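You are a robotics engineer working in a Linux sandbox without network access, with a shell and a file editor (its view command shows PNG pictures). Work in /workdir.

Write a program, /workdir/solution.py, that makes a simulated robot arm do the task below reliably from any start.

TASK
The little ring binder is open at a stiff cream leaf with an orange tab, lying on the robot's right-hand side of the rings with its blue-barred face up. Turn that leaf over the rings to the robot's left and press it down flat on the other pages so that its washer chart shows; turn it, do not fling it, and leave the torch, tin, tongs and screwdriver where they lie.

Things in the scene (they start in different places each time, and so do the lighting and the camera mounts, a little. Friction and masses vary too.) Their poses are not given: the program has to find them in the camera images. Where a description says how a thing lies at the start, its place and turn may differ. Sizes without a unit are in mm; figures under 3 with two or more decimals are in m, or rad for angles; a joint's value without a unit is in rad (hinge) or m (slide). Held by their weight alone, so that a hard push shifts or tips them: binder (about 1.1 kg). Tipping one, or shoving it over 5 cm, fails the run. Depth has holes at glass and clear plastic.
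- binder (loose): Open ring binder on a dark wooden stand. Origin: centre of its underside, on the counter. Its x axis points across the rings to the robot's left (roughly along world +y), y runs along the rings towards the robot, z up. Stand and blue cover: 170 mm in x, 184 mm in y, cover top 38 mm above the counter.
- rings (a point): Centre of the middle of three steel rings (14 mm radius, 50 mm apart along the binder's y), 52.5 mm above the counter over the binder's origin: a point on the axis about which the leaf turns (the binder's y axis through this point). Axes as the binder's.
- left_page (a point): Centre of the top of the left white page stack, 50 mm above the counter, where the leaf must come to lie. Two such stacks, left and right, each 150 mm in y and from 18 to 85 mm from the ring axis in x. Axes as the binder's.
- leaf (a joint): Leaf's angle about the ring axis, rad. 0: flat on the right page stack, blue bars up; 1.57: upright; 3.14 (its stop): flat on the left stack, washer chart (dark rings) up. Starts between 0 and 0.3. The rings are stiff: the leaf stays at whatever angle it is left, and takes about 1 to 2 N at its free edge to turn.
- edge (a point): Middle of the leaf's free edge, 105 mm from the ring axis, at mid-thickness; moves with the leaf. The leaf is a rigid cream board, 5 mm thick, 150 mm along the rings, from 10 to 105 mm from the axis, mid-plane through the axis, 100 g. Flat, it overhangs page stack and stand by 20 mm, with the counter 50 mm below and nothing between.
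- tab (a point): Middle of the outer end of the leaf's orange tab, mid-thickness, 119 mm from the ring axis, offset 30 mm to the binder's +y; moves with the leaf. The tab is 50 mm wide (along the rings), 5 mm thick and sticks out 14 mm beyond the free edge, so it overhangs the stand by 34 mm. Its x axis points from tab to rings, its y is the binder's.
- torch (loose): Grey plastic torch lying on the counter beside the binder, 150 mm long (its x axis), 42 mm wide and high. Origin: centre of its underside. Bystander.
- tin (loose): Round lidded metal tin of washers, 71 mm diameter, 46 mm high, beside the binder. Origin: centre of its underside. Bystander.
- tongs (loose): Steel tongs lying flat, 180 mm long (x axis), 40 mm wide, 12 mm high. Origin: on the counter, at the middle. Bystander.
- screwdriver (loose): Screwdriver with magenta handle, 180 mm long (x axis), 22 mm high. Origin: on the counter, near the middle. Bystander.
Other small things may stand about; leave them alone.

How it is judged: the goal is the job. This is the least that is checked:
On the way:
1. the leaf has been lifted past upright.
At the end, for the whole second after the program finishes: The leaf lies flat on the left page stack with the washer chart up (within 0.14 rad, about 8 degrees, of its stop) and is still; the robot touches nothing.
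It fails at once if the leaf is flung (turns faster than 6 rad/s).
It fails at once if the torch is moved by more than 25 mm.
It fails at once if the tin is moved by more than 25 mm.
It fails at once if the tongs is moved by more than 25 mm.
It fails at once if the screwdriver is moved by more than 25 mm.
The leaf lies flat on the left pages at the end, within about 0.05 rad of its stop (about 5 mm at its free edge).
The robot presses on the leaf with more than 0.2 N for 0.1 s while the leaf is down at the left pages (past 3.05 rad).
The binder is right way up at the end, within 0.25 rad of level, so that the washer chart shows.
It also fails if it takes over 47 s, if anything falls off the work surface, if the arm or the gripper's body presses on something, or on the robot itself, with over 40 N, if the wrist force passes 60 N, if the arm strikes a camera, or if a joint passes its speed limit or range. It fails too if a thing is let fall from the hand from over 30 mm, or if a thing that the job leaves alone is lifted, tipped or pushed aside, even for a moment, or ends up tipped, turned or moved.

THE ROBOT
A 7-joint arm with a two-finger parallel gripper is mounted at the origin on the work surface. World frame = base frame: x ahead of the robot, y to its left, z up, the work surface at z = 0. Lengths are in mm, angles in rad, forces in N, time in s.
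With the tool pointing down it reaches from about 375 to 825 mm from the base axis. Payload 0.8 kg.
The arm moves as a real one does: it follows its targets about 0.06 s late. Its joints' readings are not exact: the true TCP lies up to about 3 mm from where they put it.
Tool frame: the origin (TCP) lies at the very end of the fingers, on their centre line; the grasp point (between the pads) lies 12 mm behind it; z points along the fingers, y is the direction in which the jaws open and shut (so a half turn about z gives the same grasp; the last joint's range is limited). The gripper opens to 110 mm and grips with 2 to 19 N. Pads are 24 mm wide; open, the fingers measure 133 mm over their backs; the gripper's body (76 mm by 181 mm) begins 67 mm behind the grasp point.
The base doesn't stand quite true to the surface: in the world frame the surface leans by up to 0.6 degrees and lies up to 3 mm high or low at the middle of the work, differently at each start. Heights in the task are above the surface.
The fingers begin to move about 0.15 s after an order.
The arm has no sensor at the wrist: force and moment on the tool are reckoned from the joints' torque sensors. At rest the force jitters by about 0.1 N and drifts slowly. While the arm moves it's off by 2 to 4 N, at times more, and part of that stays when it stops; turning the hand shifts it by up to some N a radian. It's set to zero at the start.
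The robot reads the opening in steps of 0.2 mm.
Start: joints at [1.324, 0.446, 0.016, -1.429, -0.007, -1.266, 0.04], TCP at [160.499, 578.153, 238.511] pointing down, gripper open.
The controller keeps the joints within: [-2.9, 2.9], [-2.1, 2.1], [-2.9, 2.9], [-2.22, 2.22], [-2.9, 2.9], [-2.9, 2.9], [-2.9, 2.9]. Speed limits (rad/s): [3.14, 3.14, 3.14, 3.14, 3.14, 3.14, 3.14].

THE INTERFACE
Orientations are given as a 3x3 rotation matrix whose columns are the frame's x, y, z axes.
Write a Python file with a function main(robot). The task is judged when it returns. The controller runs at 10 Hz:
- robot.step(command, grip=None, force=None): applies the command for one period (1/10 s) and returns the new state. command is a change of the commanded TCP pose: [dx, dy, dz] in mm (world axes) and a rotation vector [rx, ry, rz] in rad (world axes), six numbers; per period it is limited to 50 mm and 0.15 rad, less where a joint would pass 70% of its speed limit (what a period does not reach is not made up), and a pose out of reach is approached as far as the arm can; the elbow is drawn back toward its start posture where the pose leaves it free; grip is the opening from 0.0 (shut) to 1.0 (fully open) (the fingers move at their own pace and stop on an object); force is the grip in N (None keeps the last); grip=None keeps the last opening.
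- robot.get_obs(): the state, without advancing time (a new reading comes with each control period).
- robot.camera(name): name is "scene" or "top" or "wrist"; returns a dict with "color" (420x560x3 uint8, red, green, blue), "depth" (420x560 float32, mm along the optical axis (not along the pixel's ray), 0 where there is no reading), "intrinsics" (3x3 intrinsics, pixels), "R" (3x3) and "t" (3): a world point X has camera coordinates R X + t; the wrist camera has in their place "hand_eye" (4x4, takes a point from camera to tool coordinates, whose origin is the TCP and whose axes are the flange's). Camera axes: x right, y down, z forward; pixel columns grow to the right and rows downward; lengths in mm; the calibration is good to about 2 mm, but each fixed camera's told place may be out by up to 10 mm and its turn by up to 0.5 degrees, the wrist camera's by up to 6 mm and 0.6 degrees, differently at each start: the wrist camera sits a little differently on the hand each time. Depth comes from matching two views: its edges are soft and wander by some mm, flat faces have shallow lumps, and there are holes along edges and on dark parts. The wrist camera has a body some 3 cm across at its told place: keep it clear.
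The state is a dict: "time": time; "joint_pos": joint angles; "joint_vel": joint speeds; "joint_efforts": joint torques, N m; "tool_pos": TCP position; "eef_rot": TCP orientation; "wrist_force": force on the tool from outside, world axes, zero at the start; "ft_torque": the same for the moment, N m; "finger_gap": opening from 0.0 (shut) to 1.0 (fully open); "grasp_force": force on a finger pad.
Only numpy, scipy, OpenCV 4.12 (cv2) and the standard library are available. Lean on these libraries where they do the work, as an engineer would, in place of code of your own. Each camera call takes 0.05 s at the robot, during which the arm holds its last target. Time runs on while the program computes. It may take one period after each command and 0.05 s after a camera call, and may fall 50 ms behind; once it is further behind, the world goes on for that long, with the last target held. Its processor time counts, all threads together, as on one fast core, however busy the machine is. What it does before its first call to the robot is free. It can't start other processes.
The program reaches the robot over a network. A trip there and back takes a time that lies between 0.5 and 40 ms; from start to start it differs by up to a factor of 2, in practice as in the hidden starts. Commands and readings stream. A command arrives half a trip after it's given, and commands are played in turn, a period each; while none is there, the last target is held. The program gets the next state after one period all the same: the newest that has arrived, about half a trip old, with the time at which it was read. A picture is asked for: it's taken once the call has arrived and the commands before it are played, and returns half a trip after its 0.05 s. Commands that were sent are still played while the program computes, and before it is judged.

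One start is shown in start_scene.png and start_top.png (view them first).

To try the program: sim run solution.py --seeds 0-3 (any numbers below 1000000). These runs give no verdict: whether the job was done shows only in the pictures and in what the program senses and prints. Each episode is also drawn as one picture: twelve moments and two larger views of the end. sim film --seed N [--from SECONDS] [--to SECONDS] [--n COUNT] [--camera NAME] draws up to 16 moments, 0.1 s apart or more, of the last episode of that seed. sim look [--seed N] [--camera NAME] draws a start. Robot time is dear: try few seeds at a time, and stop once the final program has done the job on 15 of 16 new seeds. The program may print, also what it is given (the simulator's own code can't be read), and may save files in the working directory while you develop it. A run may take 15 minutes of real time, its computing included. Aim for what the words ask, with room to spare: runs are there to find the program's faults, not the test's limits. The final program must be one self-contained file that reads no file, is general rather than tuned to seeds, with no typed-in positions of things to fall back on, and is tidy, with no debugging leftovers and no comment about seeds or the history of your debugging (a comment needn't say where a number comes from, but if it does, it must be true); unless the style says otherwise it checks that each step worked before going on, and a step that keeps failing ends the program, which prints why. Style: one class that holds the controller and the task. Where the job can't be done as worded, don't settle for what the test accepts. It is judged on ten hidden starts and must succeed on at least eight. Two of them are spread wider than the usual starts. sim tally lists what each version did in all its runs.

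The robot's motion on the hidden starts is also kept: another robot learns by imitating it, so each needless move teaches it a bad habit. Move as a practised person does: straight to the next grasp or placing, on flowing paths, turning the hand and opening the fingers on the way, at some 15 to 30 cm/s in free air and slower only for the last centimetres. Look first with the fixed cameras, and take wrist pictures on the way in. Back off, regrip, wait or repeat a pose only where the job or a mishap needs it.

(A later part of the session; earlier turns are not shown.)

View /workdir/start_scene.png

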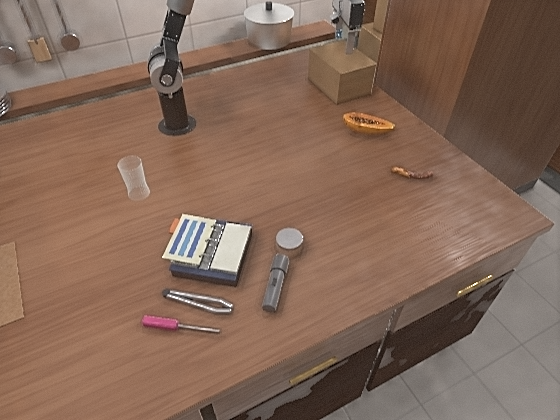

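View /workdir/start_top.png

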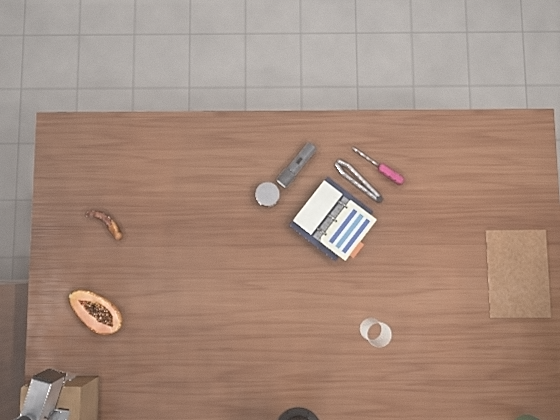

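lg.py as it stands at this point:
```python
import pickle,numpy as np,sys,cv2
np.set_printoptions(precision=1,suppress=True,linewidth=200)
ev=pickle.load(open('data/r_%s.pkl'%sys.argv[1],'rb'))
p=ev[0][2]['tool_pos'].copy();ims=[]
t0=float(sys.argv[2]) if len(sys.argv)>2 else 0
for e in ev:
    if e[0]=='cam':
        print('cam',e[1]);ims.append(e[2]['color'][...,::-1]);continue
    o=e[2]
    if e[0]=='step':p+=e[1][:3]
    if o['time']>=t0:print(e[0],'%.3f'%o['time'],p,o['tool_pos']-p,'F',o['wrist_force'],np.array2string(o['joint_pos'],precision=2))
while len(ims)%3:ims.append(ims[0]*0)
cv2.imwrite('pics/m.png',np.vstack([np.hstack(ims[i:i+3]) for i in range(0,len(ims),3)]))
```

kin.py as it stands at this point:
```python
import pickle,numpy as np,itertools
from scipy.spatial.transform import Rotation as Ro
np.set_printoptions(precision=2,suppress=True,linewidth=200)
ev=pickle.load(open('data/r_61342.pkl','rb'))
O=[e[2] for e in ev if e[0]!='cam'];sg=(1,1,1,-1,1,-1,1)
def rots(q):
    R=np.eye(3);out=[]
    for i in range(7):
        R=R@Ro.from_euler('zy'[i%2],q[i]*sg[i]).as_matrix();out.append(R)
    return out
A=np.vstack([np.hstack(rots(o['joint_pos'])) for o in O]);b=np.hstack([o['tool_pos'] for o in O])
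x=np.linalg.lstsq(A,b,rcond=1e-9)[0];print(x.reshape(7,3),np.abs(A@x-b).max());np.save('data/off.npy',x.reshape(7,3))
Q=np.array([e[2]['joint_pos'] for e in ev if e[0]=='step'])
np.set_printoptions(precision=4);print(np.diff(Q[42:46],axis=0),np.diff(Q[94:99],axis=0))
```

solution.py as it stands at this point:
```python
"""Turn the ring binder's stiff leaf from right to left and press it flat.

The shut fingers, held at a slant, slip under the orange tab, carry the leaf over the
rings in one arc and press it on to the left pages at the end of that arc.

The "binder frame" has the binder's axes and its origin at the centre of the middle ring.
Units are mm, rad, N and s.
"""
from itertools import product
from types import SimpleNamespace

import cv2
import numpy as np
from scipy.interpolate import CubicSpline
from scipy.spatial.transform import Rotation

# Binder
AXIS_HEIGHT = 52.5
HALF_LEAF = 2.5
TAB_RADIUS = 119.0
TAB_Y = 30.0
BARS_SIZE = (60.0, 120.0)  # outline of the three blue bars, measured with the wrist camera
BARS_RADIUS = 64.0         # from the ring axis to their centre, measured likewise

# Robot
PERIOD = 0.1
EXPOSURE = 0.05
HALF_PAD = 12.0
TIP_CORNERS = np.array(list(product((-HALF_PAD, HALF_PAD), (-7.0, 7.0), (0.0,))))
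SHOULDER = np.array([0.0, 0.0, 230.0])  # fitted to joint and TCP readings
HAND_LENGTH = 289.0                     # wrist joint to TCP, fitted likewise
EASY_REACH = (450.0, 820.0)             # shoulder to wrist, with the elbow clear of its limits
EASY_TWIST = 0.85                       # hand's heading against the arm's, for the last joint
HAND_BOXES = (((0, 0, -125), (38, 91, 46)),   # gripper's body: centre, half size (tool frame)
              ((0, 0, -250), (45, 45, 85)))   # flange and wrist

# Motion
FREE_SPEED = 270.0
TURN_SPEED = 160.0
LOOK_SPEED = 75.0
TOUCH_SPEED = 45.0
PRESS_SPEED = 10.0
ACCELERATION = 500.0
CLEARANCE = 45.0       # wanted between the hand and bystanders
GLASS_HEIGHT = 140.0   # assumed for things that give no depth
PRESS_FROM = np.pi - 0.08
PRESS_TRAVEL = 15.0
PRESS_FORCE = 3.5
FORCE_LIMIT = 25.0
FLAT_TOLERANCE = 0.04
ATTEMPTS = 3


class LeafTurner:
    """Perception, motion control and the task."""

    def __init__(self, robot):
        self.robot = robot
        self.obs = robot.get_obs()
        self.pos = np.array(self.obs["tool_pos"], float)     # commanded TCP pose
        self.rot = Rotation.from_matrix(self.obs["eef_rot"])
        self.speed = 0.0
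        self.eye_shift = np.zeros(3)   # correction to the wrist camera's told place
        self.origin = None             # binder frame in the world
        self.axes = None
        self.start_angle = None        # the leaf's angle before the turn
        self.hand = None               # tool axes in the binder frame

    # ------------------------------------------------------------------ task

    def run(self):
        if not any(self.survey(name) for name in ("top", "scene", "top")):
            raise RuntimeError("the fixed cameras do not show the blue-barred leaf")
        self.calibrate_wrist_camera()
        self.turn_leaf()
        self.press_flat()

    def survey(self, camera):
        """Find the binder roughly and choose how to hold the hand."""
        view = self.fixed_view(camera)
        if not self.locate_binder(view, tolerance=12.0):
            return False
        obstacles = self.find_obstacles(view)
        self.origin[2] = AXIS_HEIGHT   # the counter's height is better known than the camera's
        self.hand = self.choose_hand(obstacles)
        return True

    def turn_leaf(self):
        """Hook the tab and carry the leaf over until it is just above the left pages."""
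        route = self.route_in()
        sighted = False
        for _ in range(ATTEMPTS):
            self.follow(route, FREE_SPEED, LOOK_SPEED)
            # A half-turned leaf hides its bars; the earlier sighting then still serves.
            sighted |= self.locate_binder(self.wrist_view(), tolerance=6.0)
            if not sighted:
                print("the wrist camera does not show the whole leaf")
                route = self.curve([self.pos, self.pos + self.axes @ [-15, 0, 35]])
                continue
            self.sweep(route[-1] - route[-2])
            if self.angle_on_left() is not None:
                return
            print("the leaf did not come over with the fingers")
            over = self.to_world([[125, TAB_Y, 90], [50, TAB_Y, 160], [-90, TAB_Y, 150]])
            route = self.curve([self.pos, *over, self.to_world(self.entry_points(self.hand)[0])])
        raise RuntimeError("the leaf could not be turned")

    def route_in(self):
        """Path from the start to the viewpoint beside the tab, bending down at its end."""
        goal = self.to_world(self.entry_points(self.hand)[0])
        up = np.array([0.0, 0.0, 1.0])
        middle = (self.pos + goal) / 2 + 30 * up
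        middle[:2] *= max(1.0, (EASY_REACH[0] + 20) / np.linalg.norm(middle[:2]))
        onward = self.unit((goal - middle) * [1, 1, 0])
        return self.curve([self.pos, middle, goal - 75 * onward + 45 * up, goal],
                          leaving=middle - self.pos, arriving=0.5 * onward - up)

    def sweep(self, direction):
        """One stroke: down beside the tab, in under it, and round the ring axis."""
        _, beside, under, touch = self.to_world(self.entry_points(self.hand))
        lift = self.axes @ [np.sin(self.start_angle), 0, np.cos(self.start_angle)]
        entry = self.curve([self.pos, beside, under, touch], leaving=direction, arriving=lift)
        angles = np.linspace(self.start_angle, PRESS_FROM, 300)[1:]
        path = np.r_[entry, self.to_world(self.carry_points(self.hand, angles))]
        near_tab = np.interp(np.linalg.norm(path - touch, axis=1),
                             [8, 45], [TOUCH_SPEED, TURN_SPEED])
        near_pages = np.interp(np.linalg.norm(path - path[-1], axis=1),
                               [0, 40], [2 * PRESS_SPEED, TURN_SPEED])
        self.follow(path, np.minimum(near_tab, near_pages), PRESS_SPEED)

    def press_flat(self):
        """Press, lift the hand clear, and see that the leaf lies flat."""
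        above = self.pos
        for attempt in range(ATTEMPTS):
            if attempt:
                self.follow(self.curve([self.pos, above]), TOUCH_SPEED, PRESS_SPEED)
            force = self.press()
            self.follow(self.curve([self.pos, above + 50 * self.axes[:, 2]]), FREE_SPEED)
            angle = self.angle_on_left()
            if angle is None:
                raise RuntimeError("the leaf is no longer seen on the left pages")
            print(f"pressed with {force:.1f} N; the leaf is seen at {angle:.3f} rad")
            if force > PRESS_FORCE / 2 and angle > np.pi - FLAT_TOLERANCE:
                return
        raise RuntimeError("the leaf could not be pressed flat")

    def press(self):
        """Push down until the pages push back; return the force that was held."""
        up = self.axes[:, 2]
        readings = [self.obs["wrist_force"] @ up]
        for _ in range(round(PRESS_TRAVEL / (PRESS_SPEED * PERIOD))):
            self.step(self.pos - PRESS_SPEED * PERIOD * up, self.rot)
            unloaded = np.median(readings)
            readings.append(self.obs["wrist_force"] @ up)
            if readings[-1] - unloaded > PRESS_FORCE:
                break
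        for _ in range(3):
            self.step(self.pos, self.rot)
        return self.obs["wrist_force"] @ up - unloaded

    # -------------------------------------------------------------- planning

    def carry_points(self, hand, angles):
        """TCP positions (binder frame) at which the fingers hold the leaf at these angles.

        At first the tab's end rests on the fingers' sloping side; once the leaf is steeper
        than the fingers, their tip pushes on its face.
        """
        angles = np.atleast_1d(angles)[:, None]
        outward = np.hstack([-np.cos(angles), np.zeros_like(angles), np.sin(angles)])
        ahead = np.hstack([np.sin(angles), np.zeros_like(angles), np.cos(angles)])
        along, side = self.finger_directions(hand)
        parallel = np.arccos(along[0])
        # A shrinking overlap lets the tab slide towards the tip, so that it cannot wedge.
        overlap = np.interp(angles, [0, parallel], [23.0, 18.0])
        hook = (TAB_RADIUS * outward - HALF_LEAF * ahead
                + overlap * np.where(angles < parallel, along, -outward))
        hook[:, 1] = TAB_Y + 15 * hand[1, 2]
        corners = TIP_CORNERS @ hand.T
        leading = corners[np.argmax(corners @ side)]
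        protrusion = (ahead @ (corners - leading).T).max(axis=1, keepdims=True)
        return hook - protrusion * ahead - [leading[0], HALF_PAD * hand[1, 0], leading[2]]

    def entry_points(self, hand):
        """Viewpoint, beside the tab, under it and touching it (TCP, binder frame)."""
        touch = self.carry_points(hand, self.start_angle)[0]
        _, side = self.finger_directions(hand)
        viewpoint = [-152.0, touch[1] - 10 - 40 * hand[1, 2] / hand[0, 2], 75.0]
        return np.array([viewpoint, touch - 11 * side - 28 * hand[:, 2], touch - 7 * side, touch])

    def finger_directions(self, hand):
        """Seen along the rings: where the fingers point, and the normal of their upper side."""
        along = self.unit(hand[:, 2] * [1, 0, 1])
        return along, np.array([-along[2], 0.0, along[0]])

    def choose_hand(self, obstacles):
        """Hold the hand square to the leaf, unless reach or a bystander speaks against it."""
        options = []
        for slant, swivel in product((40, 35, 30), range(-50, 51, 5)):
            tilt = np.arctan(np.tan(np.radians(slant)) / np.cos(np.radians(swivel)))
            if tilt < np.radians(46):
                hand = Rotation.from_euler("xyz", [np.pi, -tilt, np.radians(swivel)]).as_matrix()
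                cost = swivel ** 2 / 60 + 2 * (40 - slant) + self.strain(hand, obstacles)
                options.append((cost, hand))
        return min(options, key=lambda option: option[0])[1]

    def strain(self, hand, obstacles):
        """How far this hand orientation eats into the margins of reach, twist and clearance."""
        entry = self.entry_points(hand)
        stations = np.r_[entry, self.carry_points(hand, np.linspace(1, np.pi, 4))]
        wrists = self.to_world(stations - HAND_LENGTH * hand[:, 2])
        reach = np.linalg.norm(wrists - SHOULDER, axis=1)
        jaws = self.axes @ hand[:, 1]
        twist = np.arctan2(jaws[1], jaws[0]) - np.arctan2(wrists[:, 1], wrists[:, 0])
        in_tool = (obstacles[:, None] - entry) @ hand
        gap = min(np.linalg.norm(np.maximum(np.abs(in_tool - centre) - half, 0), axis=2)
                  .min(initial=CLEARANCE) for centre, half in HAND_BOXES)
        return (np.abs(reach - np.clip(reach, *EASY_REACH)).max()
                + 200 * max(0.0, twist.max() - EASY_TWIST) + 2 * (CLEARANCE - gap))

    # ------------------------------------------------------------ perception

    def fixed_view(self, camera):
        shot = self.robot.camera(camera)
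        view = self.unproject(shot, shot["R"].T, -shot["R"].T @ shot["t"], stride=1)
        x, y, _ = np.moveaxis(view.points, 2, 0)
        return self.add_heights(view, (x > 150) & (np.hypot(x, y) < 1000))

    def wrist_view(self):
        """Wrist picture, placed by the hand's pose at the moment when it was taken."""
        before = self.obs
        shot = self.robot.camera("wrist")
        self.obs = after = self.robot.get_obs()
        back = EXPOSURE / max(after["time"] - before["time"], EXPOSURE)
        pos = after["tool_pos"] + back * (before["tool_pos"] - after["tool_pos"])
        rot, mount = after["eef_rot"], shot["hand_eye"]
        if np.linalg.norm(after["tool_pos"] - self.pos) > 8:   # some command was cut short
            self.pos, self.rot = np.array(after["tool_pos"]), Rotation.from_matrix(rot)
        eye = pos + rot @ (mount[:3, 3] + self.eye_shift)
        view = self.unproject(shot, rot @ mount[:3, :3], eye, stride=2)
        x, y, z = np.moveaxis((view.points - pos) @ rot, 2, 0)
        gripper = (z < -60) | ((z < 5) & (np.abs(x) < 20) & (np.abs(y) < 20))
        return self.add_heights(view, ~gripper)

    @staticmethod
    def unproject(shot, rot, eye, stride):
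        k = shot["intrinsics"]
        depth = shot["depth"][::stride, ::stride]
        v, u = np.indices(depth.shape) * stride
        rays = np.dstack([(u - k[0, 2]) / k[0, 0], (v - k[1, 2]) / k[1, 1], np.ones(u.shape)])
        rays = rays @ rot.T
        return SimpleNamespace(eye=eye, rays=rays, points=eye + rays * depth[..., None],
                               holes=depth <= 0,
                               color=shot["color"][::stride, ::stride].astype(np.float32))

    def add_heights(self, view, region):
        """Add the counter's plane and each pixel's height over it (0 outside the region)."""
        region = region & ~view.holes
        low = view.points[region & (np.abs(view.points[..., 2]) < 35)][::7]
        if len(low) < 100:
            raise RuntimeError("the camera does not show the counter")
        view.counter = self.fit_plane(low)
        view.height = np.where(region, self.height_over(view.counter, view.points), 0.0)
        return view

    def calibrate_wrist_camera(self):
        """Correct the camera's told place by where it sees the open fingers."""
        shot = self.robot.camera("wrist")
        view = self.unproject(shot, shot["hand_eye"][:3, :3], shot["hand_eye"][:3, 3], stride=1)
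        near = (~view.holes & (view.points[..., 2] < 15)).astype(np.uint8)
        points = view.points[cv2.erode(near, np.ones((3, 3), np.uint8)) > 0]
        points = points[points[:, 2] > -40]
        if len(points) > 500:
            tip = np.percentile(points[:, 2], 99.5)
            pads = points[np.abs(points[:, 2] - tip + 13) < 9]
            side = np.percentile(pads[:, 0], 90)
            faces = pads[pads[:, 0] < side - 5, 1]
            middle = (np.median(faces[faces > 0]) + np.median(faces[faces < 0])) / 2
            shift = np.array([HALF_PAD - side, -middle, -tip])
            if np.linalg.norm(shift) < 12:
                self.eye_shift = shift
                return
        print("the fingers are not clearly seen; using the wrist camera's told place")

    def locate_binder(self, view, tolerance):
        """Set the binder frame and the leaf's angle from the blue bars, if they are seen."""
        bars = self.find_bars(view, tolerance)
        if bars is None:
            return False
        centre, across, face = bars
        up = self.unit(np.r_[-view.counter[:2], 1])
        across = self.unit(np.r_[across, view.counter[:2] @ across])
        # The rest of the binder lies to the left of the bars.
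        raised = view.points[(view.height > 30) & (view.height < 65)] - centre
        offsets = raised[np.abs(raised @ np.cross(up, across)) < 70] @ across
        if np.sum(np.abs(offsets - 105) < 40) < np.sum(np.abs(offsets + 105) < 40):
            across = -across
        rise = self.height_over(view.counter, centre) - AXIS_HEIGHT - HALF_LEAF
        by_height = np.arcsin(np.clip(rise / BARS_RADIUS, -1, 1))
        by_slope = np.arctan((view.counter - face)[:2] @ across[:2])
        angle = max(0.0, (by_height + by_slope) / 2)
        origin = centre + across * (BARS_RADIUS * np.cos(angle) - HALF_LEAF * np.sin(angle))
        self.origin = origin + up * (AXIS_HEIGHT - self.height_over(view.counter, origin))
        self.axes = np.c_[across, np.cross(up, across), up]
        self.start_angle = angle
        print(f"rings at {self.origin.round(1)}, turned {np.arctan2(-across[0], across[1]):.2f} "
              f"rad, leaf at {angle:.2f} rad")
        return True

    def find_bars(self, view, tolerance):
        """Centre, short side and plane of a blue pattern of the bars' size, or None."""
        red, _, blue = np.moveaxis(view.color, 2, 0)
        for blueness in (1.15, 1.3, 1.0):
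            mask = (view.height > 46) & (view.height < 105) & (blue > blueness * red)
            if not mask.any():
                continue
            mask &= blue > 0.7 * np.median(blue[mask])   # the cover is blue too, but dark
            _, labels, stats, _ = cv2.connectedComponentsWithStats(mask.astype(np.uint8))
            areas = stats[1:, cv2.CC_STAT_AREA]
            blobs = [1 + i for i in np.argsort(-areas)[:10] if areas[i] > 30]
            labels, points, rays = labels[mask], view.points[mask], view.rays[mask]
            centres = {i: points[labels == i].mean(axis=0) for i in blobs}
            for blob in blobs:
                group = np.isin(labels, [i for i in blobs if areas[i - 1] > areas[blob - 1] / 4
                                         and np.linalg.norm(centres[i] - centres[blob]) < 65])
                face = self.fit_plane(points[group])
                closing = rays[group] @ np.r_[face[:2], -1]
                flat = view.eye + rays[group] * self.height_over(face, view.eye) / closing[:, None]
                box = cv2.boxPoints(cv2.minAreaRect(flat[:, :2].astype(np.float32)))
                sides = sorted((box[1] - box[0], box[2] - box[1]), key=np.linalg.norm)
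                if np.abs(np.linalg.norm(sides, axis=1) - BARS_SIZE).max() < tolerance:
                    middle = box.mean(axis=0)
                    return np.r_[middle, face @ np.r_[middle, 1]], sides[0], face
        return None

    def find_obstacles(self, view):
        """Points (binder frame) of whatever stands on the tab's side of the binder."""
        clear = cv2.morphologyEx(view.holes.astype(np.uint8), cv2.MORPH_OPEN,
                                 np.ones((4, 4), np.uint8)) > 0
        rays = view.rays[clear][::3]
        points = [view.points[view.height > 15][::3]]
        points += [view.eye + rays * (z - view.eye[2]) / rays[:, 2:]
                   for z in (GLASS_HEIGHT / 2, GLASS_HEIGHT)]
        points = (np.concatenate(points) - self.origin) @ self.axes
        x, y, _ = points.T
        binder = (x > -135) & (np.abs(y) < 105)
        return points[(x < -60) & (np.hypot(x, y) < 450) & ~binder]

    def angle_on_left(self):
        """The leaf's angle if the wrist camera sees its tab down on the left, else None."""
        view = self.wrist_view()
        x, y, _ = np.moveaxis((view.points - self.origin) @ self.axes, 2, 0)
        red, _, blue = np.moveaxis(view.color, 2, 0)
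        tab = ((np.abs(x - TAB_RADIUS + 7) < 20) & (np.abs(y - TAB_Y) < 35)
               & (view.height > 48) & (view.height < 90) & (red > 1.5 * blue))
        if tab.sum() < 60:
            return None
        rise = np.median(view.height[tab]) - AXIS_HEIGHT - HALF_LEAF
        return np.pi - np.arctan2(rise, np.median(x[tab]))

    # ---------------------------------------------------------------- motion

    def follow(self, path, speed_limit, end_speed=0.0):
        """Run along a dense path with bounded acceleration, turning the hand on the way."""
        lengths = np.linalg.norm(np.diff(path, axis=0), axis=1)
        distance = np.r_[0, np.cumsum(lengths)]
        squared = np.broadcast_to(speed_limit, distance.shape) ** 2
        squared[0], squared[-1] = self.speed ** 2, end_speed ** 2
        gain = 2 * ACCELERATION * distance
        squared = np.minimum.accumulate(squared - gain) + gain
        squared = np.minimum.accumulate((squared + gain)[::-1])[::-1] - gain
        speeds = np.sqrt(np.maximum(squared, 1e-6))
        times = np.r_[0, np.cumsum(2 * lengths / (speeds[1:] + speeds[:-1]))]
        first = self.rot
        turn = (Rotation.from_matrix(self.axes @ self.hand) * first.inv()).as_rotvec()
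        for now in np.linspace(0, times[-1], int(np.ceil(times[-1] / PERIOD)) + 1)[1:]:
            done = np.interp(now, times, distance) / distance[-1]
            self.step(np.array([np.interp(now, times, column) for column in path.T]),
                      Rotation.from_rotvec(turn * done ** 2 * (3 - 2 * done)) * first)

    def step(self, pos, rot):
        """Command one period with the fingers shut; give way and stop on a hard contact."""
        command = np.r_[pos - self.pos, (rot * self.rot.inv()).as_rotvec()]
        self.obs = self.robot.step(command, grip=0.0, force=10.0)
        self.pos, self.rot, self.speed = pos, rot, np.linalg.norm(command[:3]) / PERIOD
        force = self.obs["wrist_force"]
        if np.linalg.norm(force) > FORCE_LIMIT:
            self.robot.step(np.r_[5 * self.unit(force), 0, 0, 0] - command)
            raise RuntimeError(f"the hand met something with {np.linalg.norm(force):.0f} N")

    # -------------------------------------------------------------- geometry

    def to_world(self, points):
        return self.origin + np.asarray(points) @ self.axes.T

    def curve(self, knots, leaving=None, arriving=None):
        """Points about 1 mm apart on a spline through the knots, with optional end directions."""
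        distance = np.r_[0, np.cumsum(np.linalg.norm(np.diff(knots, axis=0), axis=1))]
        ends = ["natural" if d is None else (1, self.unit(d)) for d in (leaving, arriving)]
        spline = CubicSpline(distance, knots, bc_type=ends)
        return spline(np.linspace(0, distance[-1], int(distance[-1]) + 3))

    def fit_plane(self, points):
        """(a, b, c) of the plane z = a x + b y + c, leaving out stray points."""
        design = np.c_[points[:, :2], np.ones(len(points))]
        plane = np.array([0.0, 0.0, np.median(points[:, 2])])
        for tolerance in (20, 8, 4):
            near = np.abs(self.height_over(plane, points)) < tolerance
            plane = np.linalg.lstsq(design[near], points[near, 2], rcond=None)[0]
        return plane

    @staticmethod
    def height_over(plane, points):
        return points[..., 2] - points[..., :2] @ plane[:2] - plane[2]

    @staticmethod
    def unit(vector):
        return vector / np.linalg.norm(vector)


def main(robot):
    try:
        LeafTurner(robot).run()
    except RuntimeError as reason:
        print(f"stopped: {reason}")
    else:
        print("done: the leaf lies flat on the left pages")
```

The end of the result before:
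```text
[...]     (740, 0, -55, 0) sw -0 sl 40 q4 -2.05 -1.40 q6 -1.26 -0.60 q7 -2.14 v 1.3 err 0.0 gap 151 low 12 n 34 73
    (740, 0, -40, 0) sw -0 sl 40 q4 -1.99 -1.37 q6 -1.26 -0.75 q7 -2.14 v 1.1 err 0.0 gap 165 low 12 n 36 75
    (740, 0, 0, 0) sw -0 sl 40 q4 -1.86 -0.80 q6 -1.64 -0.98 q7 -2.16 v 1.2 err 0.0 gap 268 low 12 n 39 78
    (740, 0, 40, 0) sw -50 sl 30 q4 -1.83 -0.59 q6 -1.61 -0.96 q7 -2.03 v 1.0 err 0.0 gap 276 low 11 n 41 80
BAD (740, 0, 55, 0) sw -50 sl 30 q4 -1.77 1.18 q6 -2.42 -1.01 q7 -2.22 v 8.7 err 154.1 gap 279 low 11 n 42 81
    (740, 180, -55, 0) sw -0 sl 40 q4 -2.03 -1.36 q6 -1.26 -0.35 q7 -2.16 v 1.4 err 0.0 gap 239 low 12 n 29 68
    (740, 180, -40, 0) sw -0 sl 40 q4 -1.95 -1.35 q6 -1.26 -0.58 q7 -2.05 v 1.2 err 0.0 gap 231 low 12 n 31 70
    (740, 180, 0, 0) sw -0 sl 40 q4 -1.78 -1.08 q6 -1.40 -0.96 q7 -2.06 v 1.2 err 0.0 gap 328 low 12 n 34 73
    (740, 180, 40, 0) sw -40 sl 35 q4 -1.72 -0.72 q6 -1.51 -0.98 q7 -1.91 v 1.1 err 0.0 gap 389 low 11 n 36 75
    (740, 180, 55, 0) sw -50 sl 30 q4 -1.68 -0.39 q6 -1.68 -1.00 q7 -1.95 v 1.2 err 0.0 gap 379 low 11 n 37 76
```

```bash
cd /workdir; for s in $(seq 10 49); do sim look --seed $s --camera top >/dev/null; done; cat > dist.py <<'E'
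import cv2,numpy as np,pickle
ims=[]
for s in range(1,50):
    im=cv2.imread('pics/look_%d.png'%s)
    if im is None: continue
    b,g,r=np.moveaxis(im.astype(float),2,0);m=(b>1.2*r)&(b>125);m[350:]=0;m[:110]=0
    v,u=np.nonzero(m);k=np.hypot(u-np.median(u),v-np.median(v))<26;u,v=u[k],v[k];w,V=np.linalg.eigh(np.cov(u,v));d=V[:,1]*np.sign(V[1,1])
    print(s,'x %.0f y %.0f yaw %.0f'%(612-(v.mean()-218)*2.9-64*d[0],55-(u.mean()-276)*2.9+64*d[1],np.degrees(np.arctan2(d[0],d[1]))),len(u),end=' | ')
    if s>=10:
        c=im[110:380,170:420].copy();cv2.putText(c,str(s),(5,20),0,.6,(255,255,255),2);ims.append(c)
cv2.imwrite('pics/m.png',np.vstack([np.hstack(ims[i:i+8]) for i in range(0,40,8)]))
ev=pickle.load(open('data/r_61342.pkl','rb'));from solution import *
o=ev[-3][2]
for e in ev[-2:]:
    s=e[2];v=LeafTurner.unproject(s,s['R'].T,-s['R'].T@s['t'],1);P=(v.points[v.points[...,2]>90]-o['tool_pos'])@o['eef_rot'];P=P[(abs(P[:,0])<80)&(abs(P[:,1])<120)]
    print()
    for z in range(-50,-350,-15):
        q=P[abs(P[:,2]-z)<7.5]
        if len(q)>5:print(z,np.percentile(q[:,0],[50,97]).round(),np.percentile(q[:,1],[2,98]).round(),end=' | ')
E
python3 dist.py
```

View /workdir/pics/m.png

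```text
1 x 522 y 50 yaw 41 471 | 2 x 493 y 32 yaw -15 454 | 3 x 617 y -90 yaw 4 474 | 4 x 612 y -13 yaw -26 489 | 5 x 651 y 192 yaw -21 494 | 6 x 613 y -18 yaw -24 438 | 7 x 681 y 131 yaw -17 504 | 8 x 518 y 192 yaw 16 422 | 9 x 610 y 39 yaw 8 440 | 10 x 642 y -116 yaw -36 424 | 11 x 577 y 78 yaw -37 476 | 12 x 441 y 238 yaw 2 488 | 13 x 634 y 212 yaw -41 159 | 14 x 638 y -130 yaw -6 466 | 15 x 645 y 139 yaw -50 64 | 16 x 476 y -82 yaw 3 472 | 17 x 713 y -59 yaw -7 465 | 18 x 665 y -24 yaw -41 486 | 19 x 610 y 154 yaw -28 398 | 20 x 593 y 23 yaw 3 449 | 21 x 536 y 27 yaw -10 462 | 22 x 598 y -154 yaw 26 503 | 23 x 708 y -82 yaw -19 475 | 24 x 440 y -11 yaw 16 466 | 25 x 546 y -140 yaw 4 439 | 26 x 495 y -58 yaw 2 458 | 27 x 662 y -38 yaw -29 383 | 28 x 498 y 155 yaw -22 466 | 29 x 575 y 76 yaw 3 477 | 30 x 512 y -127 yaw 17 477 | 31 x 651 y -25 yaw 12 432 | 32 x 606 y 142 yaw -16 417 | 33 x 668 y -2 yaw -31 521 | 34 x 568 y 157 yaw -14 334 | 35 x 624 y -76 yaw -0 396 | 36 x 534 y -64 yaw -16 473 | 37 x 630 y -78 yaw -6 512 | 38 x 493 y -83 yaw 10 472 | 39 x 643 y 72 yaw 8 412 | 40 x 551 y 29 yaw -33 464 | 41 x 708 y 31 yaw -3 436 | 42 x 669 y -78 yaw 2 435 | 43 x 633 y -233 yaw 5 435 | 44 x 481 y -135 yaw 11 477 | 45 x 616 y -25 yaw 10 453 | 46 x 670 y -145 yaw 8 463 | 47 x 679 y 158 yaw 8 428 | 48 x 555 y 47 yaw 33 505 | 49 x 640 y 23 yaw 27 426 | 
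-50 [ 7. 13.] [-82.  24.] | -65 [ 2. 12.] [-83.  97.] | -80 [ 9. 22.] [-83.  50.] | -95 [22. 28.] [-83.  91.] | -110 [26. 30.] [-79.  90.] | -125 [26. 29.] [-80.  89.] | -140 [25. 30.] [-82.  93.] | -155 [25. 30.] [-82.  90.] | -170 [15. 28.] [-79.  88.] | -185 [16. 23.] [-11.  31.] | -200 [19. 23.] [-8. 23.] | -215 [20. 24.] [-108.   18.] | -230 [20. 26.] [-12.  21.] | -245 [21. 25.] [-16.  18.] | -260 [33. 49.] [-114.   33.] | -275 [61. 77.] [-52.  53.] | -290 [66. 79.] [-68.  53.] | -305 [64. 79.] [-52.  45.] | -320 [57. 78.] [-61.  25.] | -335 [70. 80.] [-86. -26.] | 
-50 [15. 19.] [-17.  11.] | -65 [15. 18.] [-17.  18.] | -80 [15. 22.] [-43.  62.] | -95 [22. 27.] [-96.  76.] | -110 [26. 29.] [-102.   88.] | -125 [28. 30.] [-85.  90.] | -140 [28. 30.] [-89.  89.] | -155 [28. 31.] [-84.  89.] | -170 [28. 32.] [-97.  89.] | -185 [16. 29.] [-82.  87.] | -200 [16. 24.] [-91.  15.] | -215 [18. 26.] [-67.  17.] | -230 [18. 26.] [-16.  17.] | -245 [17. 48.] [-44.  17.] | -260 [14. 55.] [-81.  16.] | -275 [17. 73.] [-54.  34.] | -290 [59. 79.] [-53.  47.] | -305 [52. 79.] [-50.  49.] | -320 [55. 78.] [-41.  43.] | -335 [64. 79.] [-86. -15.] |
```

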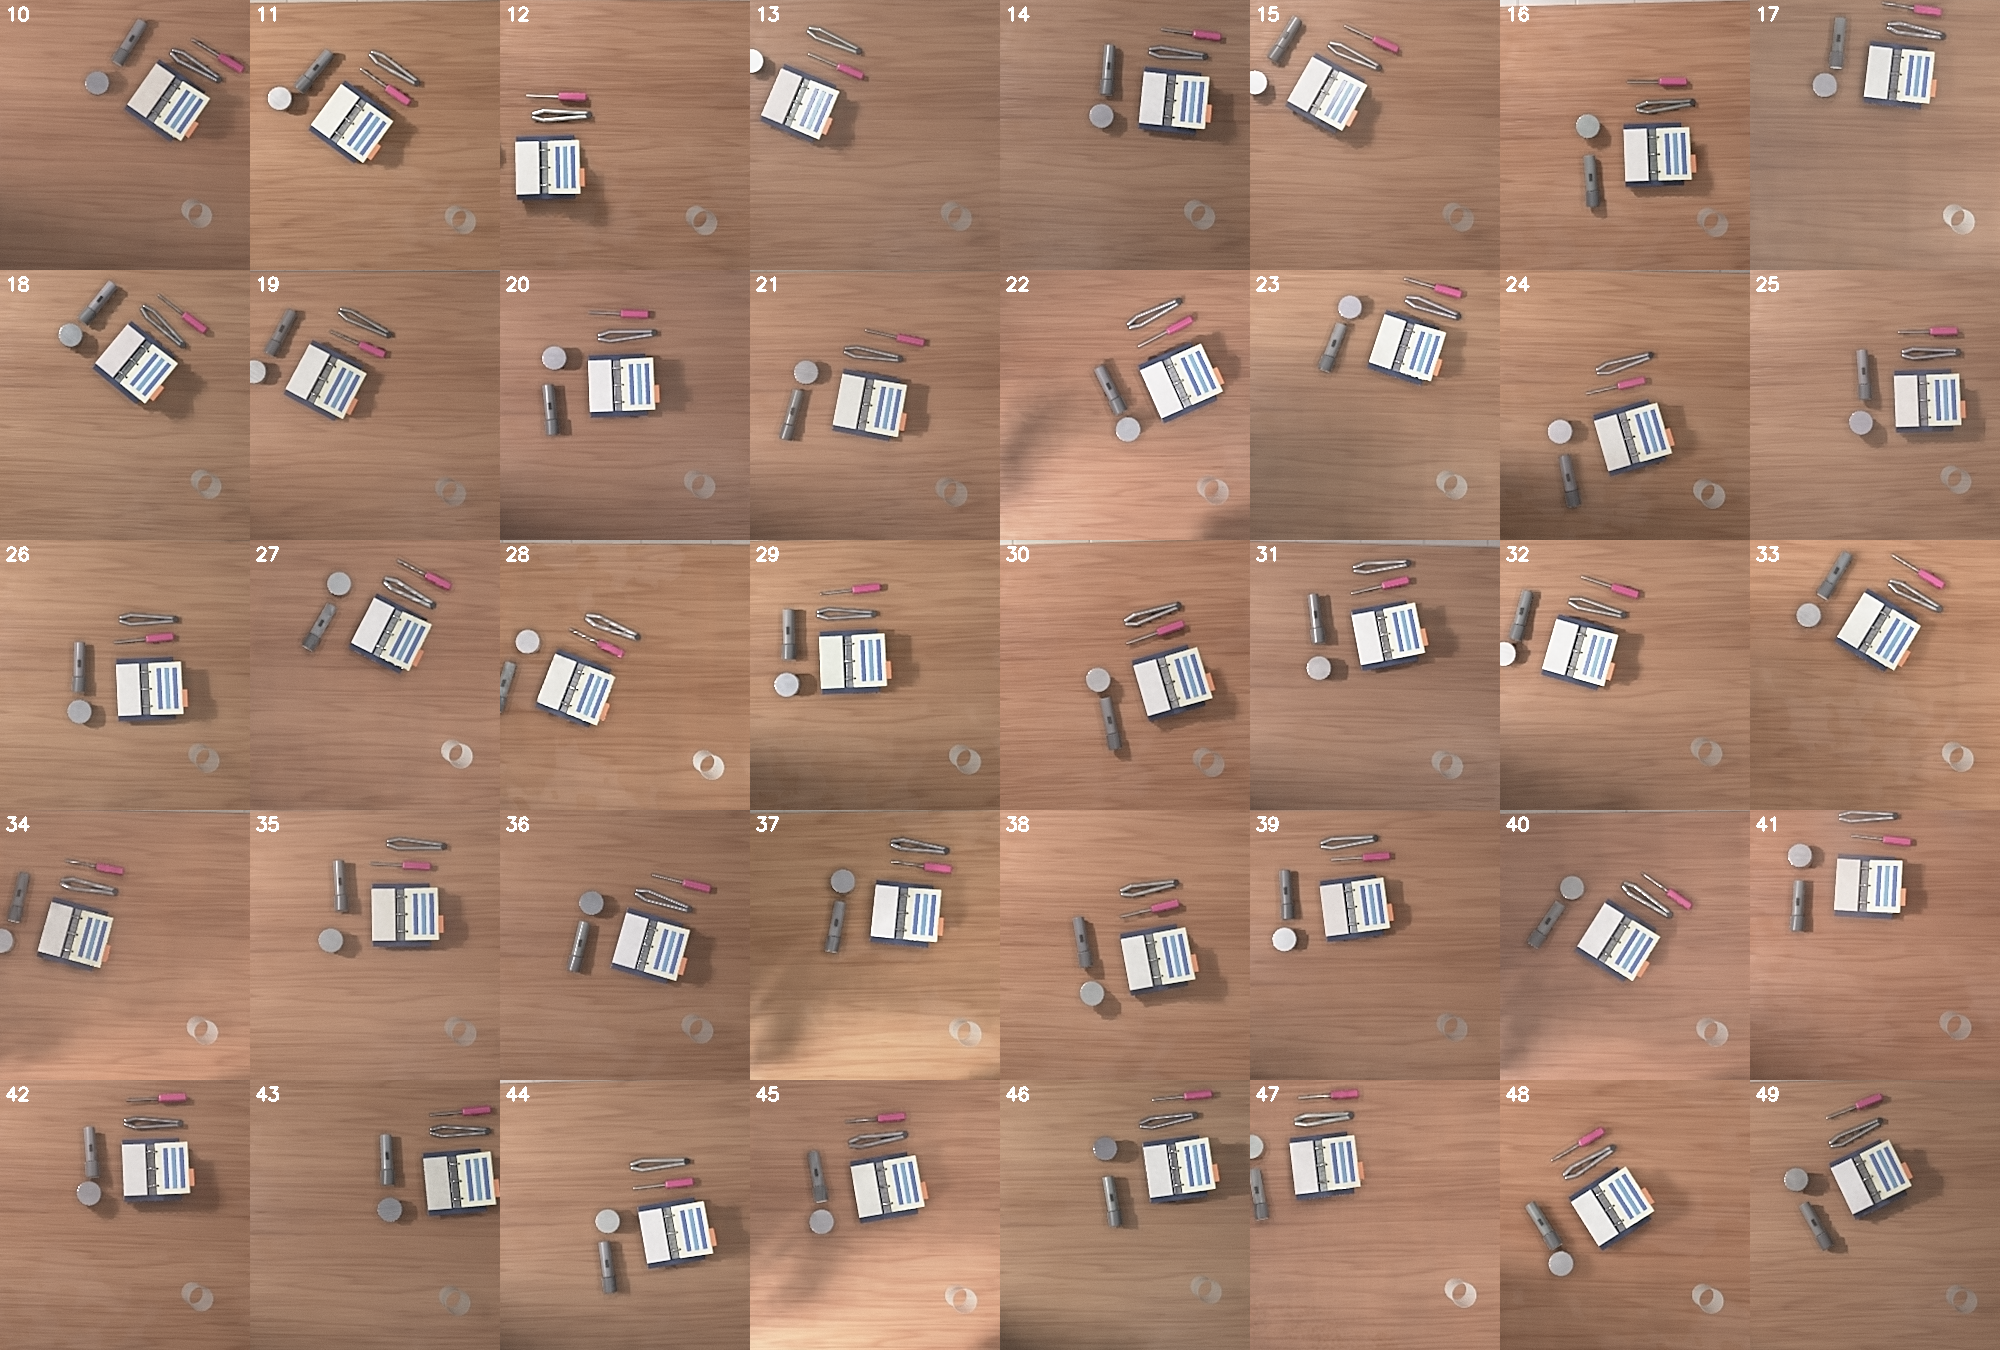

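```bash
cd /workdir; python3 - <<'E'
s=open('solution.py').read()
s=s.replace("""              ((0, 0, -250), (45, 45, 85)))   # flange and wrist""","""              ((0, 0, -210), (28, 28, 40)),   # last link
              ((0, 0, -290), (45, 60, 45)))   # wrist joint""")
s=s.replace("product((40, 35, 30),","product((40, 35, 30, 25),").replace("(1.15, 1.3, 1.0)","(1.15, 1.07, 1.3, 1.0)").replace("EASY_TWIST = 0.85 ","EASY_TWIST = 0.8  ")
open('solution.py','w').write(s)
E
cat solution.py wrap.txt > dev.py; sim run dev.py --seeds 15,44,22,12,1
```

```text
seed 15: ran (9.93 s)
  peaks (forces smoothed over 0.04 s; joint_speed as a share of its limit): {'wrist_N': 10.03, 'joint_speed': 0.47}
  printed:
    rings at [640.9 177.6  55. ], turned -0.49 rad, leaf at 0.26 rad
    rings at [639.4 173.5  49.1], turned -0.48 rad, leaf at 0.27 rad
    pressed with 8.9 N; the leaf is seen at 3.142 rad
    done: the leaf lies flat on the left pages
    log 72972
seed 44: ran (10.73 s)
  peaks (forces smoothed over 0.04 s; joint_speed as a share of its limit): {'wrist_N': 9.91, 'joint_speed': 0.38}
  printed:
    rings at [ 485.9 -121.6   45.1], turned 0.13 rad, leaf at 0.26 rad
    rings at [ 473.9 -121.1   50.2], turned 0.15 rad, leaf at 0.26 rad
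    pressed with 9.2 N; the leaf is seen at 3.140 rad
    done: the leaf lies flat on the left pages
    log 81443
seed 22: ran (11.67 s)
  peaks (forces smoothed over 0.04 s; joint_speed as a share of its limit): {'wrist_N': 9.25, 'joint_speed': 0.38}
  printed:
    rings at [ 588.7 -131.8   55.3], turned 0.40 rad, leaf at 0.06 rad
    rings at [ 587.7 -126.1   52.4], turned 0.42 rad, leaf at 0.06 rad
    pressed with 8.6 N; the leaf is seen at 3.142 rad
    done: the leaf lies flat on the left pages
    log 81788
seed 12: ran (9.7 s)
  peaks (forces smoothed over 0.04 s; joint_speed as a share of its limit): {'wrist_N': 9.78, 'joint_speed': 0.59}
  printed:
    rings at [436.4 239.9  45.2], turned 0.04 rad, leaf at 0.30 rad
    rings at [430.3 233.7  51.8], turned 0.05 rad, leaf at 0.28 rad
    pressed with 8.9 N; the leaf is seen at 3.142 rad
    done: the leaf lies flat on the left pages
    log 60459
seed 1: ran (10.47 s)
  peaks (forces smoothed over 0.04 s; joint_speed as a share of its limit): {'wrist_N': 7.04, 'joint_speed': 0.47}
  printed:
    rings at [512.   70.2  47. ], turned 0.72 rad, leaf at 0.09 rad
    rings at [515.  56.  52.], turned 0.73 rad, leaf at 0.08 rad
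    pressed with 7.2 N; the leaf is seen at 3.141 rad
    done: the leaf lies flat on the left pages
    log 88250
seed 1 drawn, picture: /workdir/pics/film_7_1.png
seed 12 drawn, picture: /workdir/pics/film_7_12.png
seed 15 drawn, picture: /workdir/pics/film_7_15.png
seed 22 drawn, picture: /workdir/pics/film_7_22.png
seed 44 drawn, picture: /workdir/pics/film_7_44.png
5 run
```

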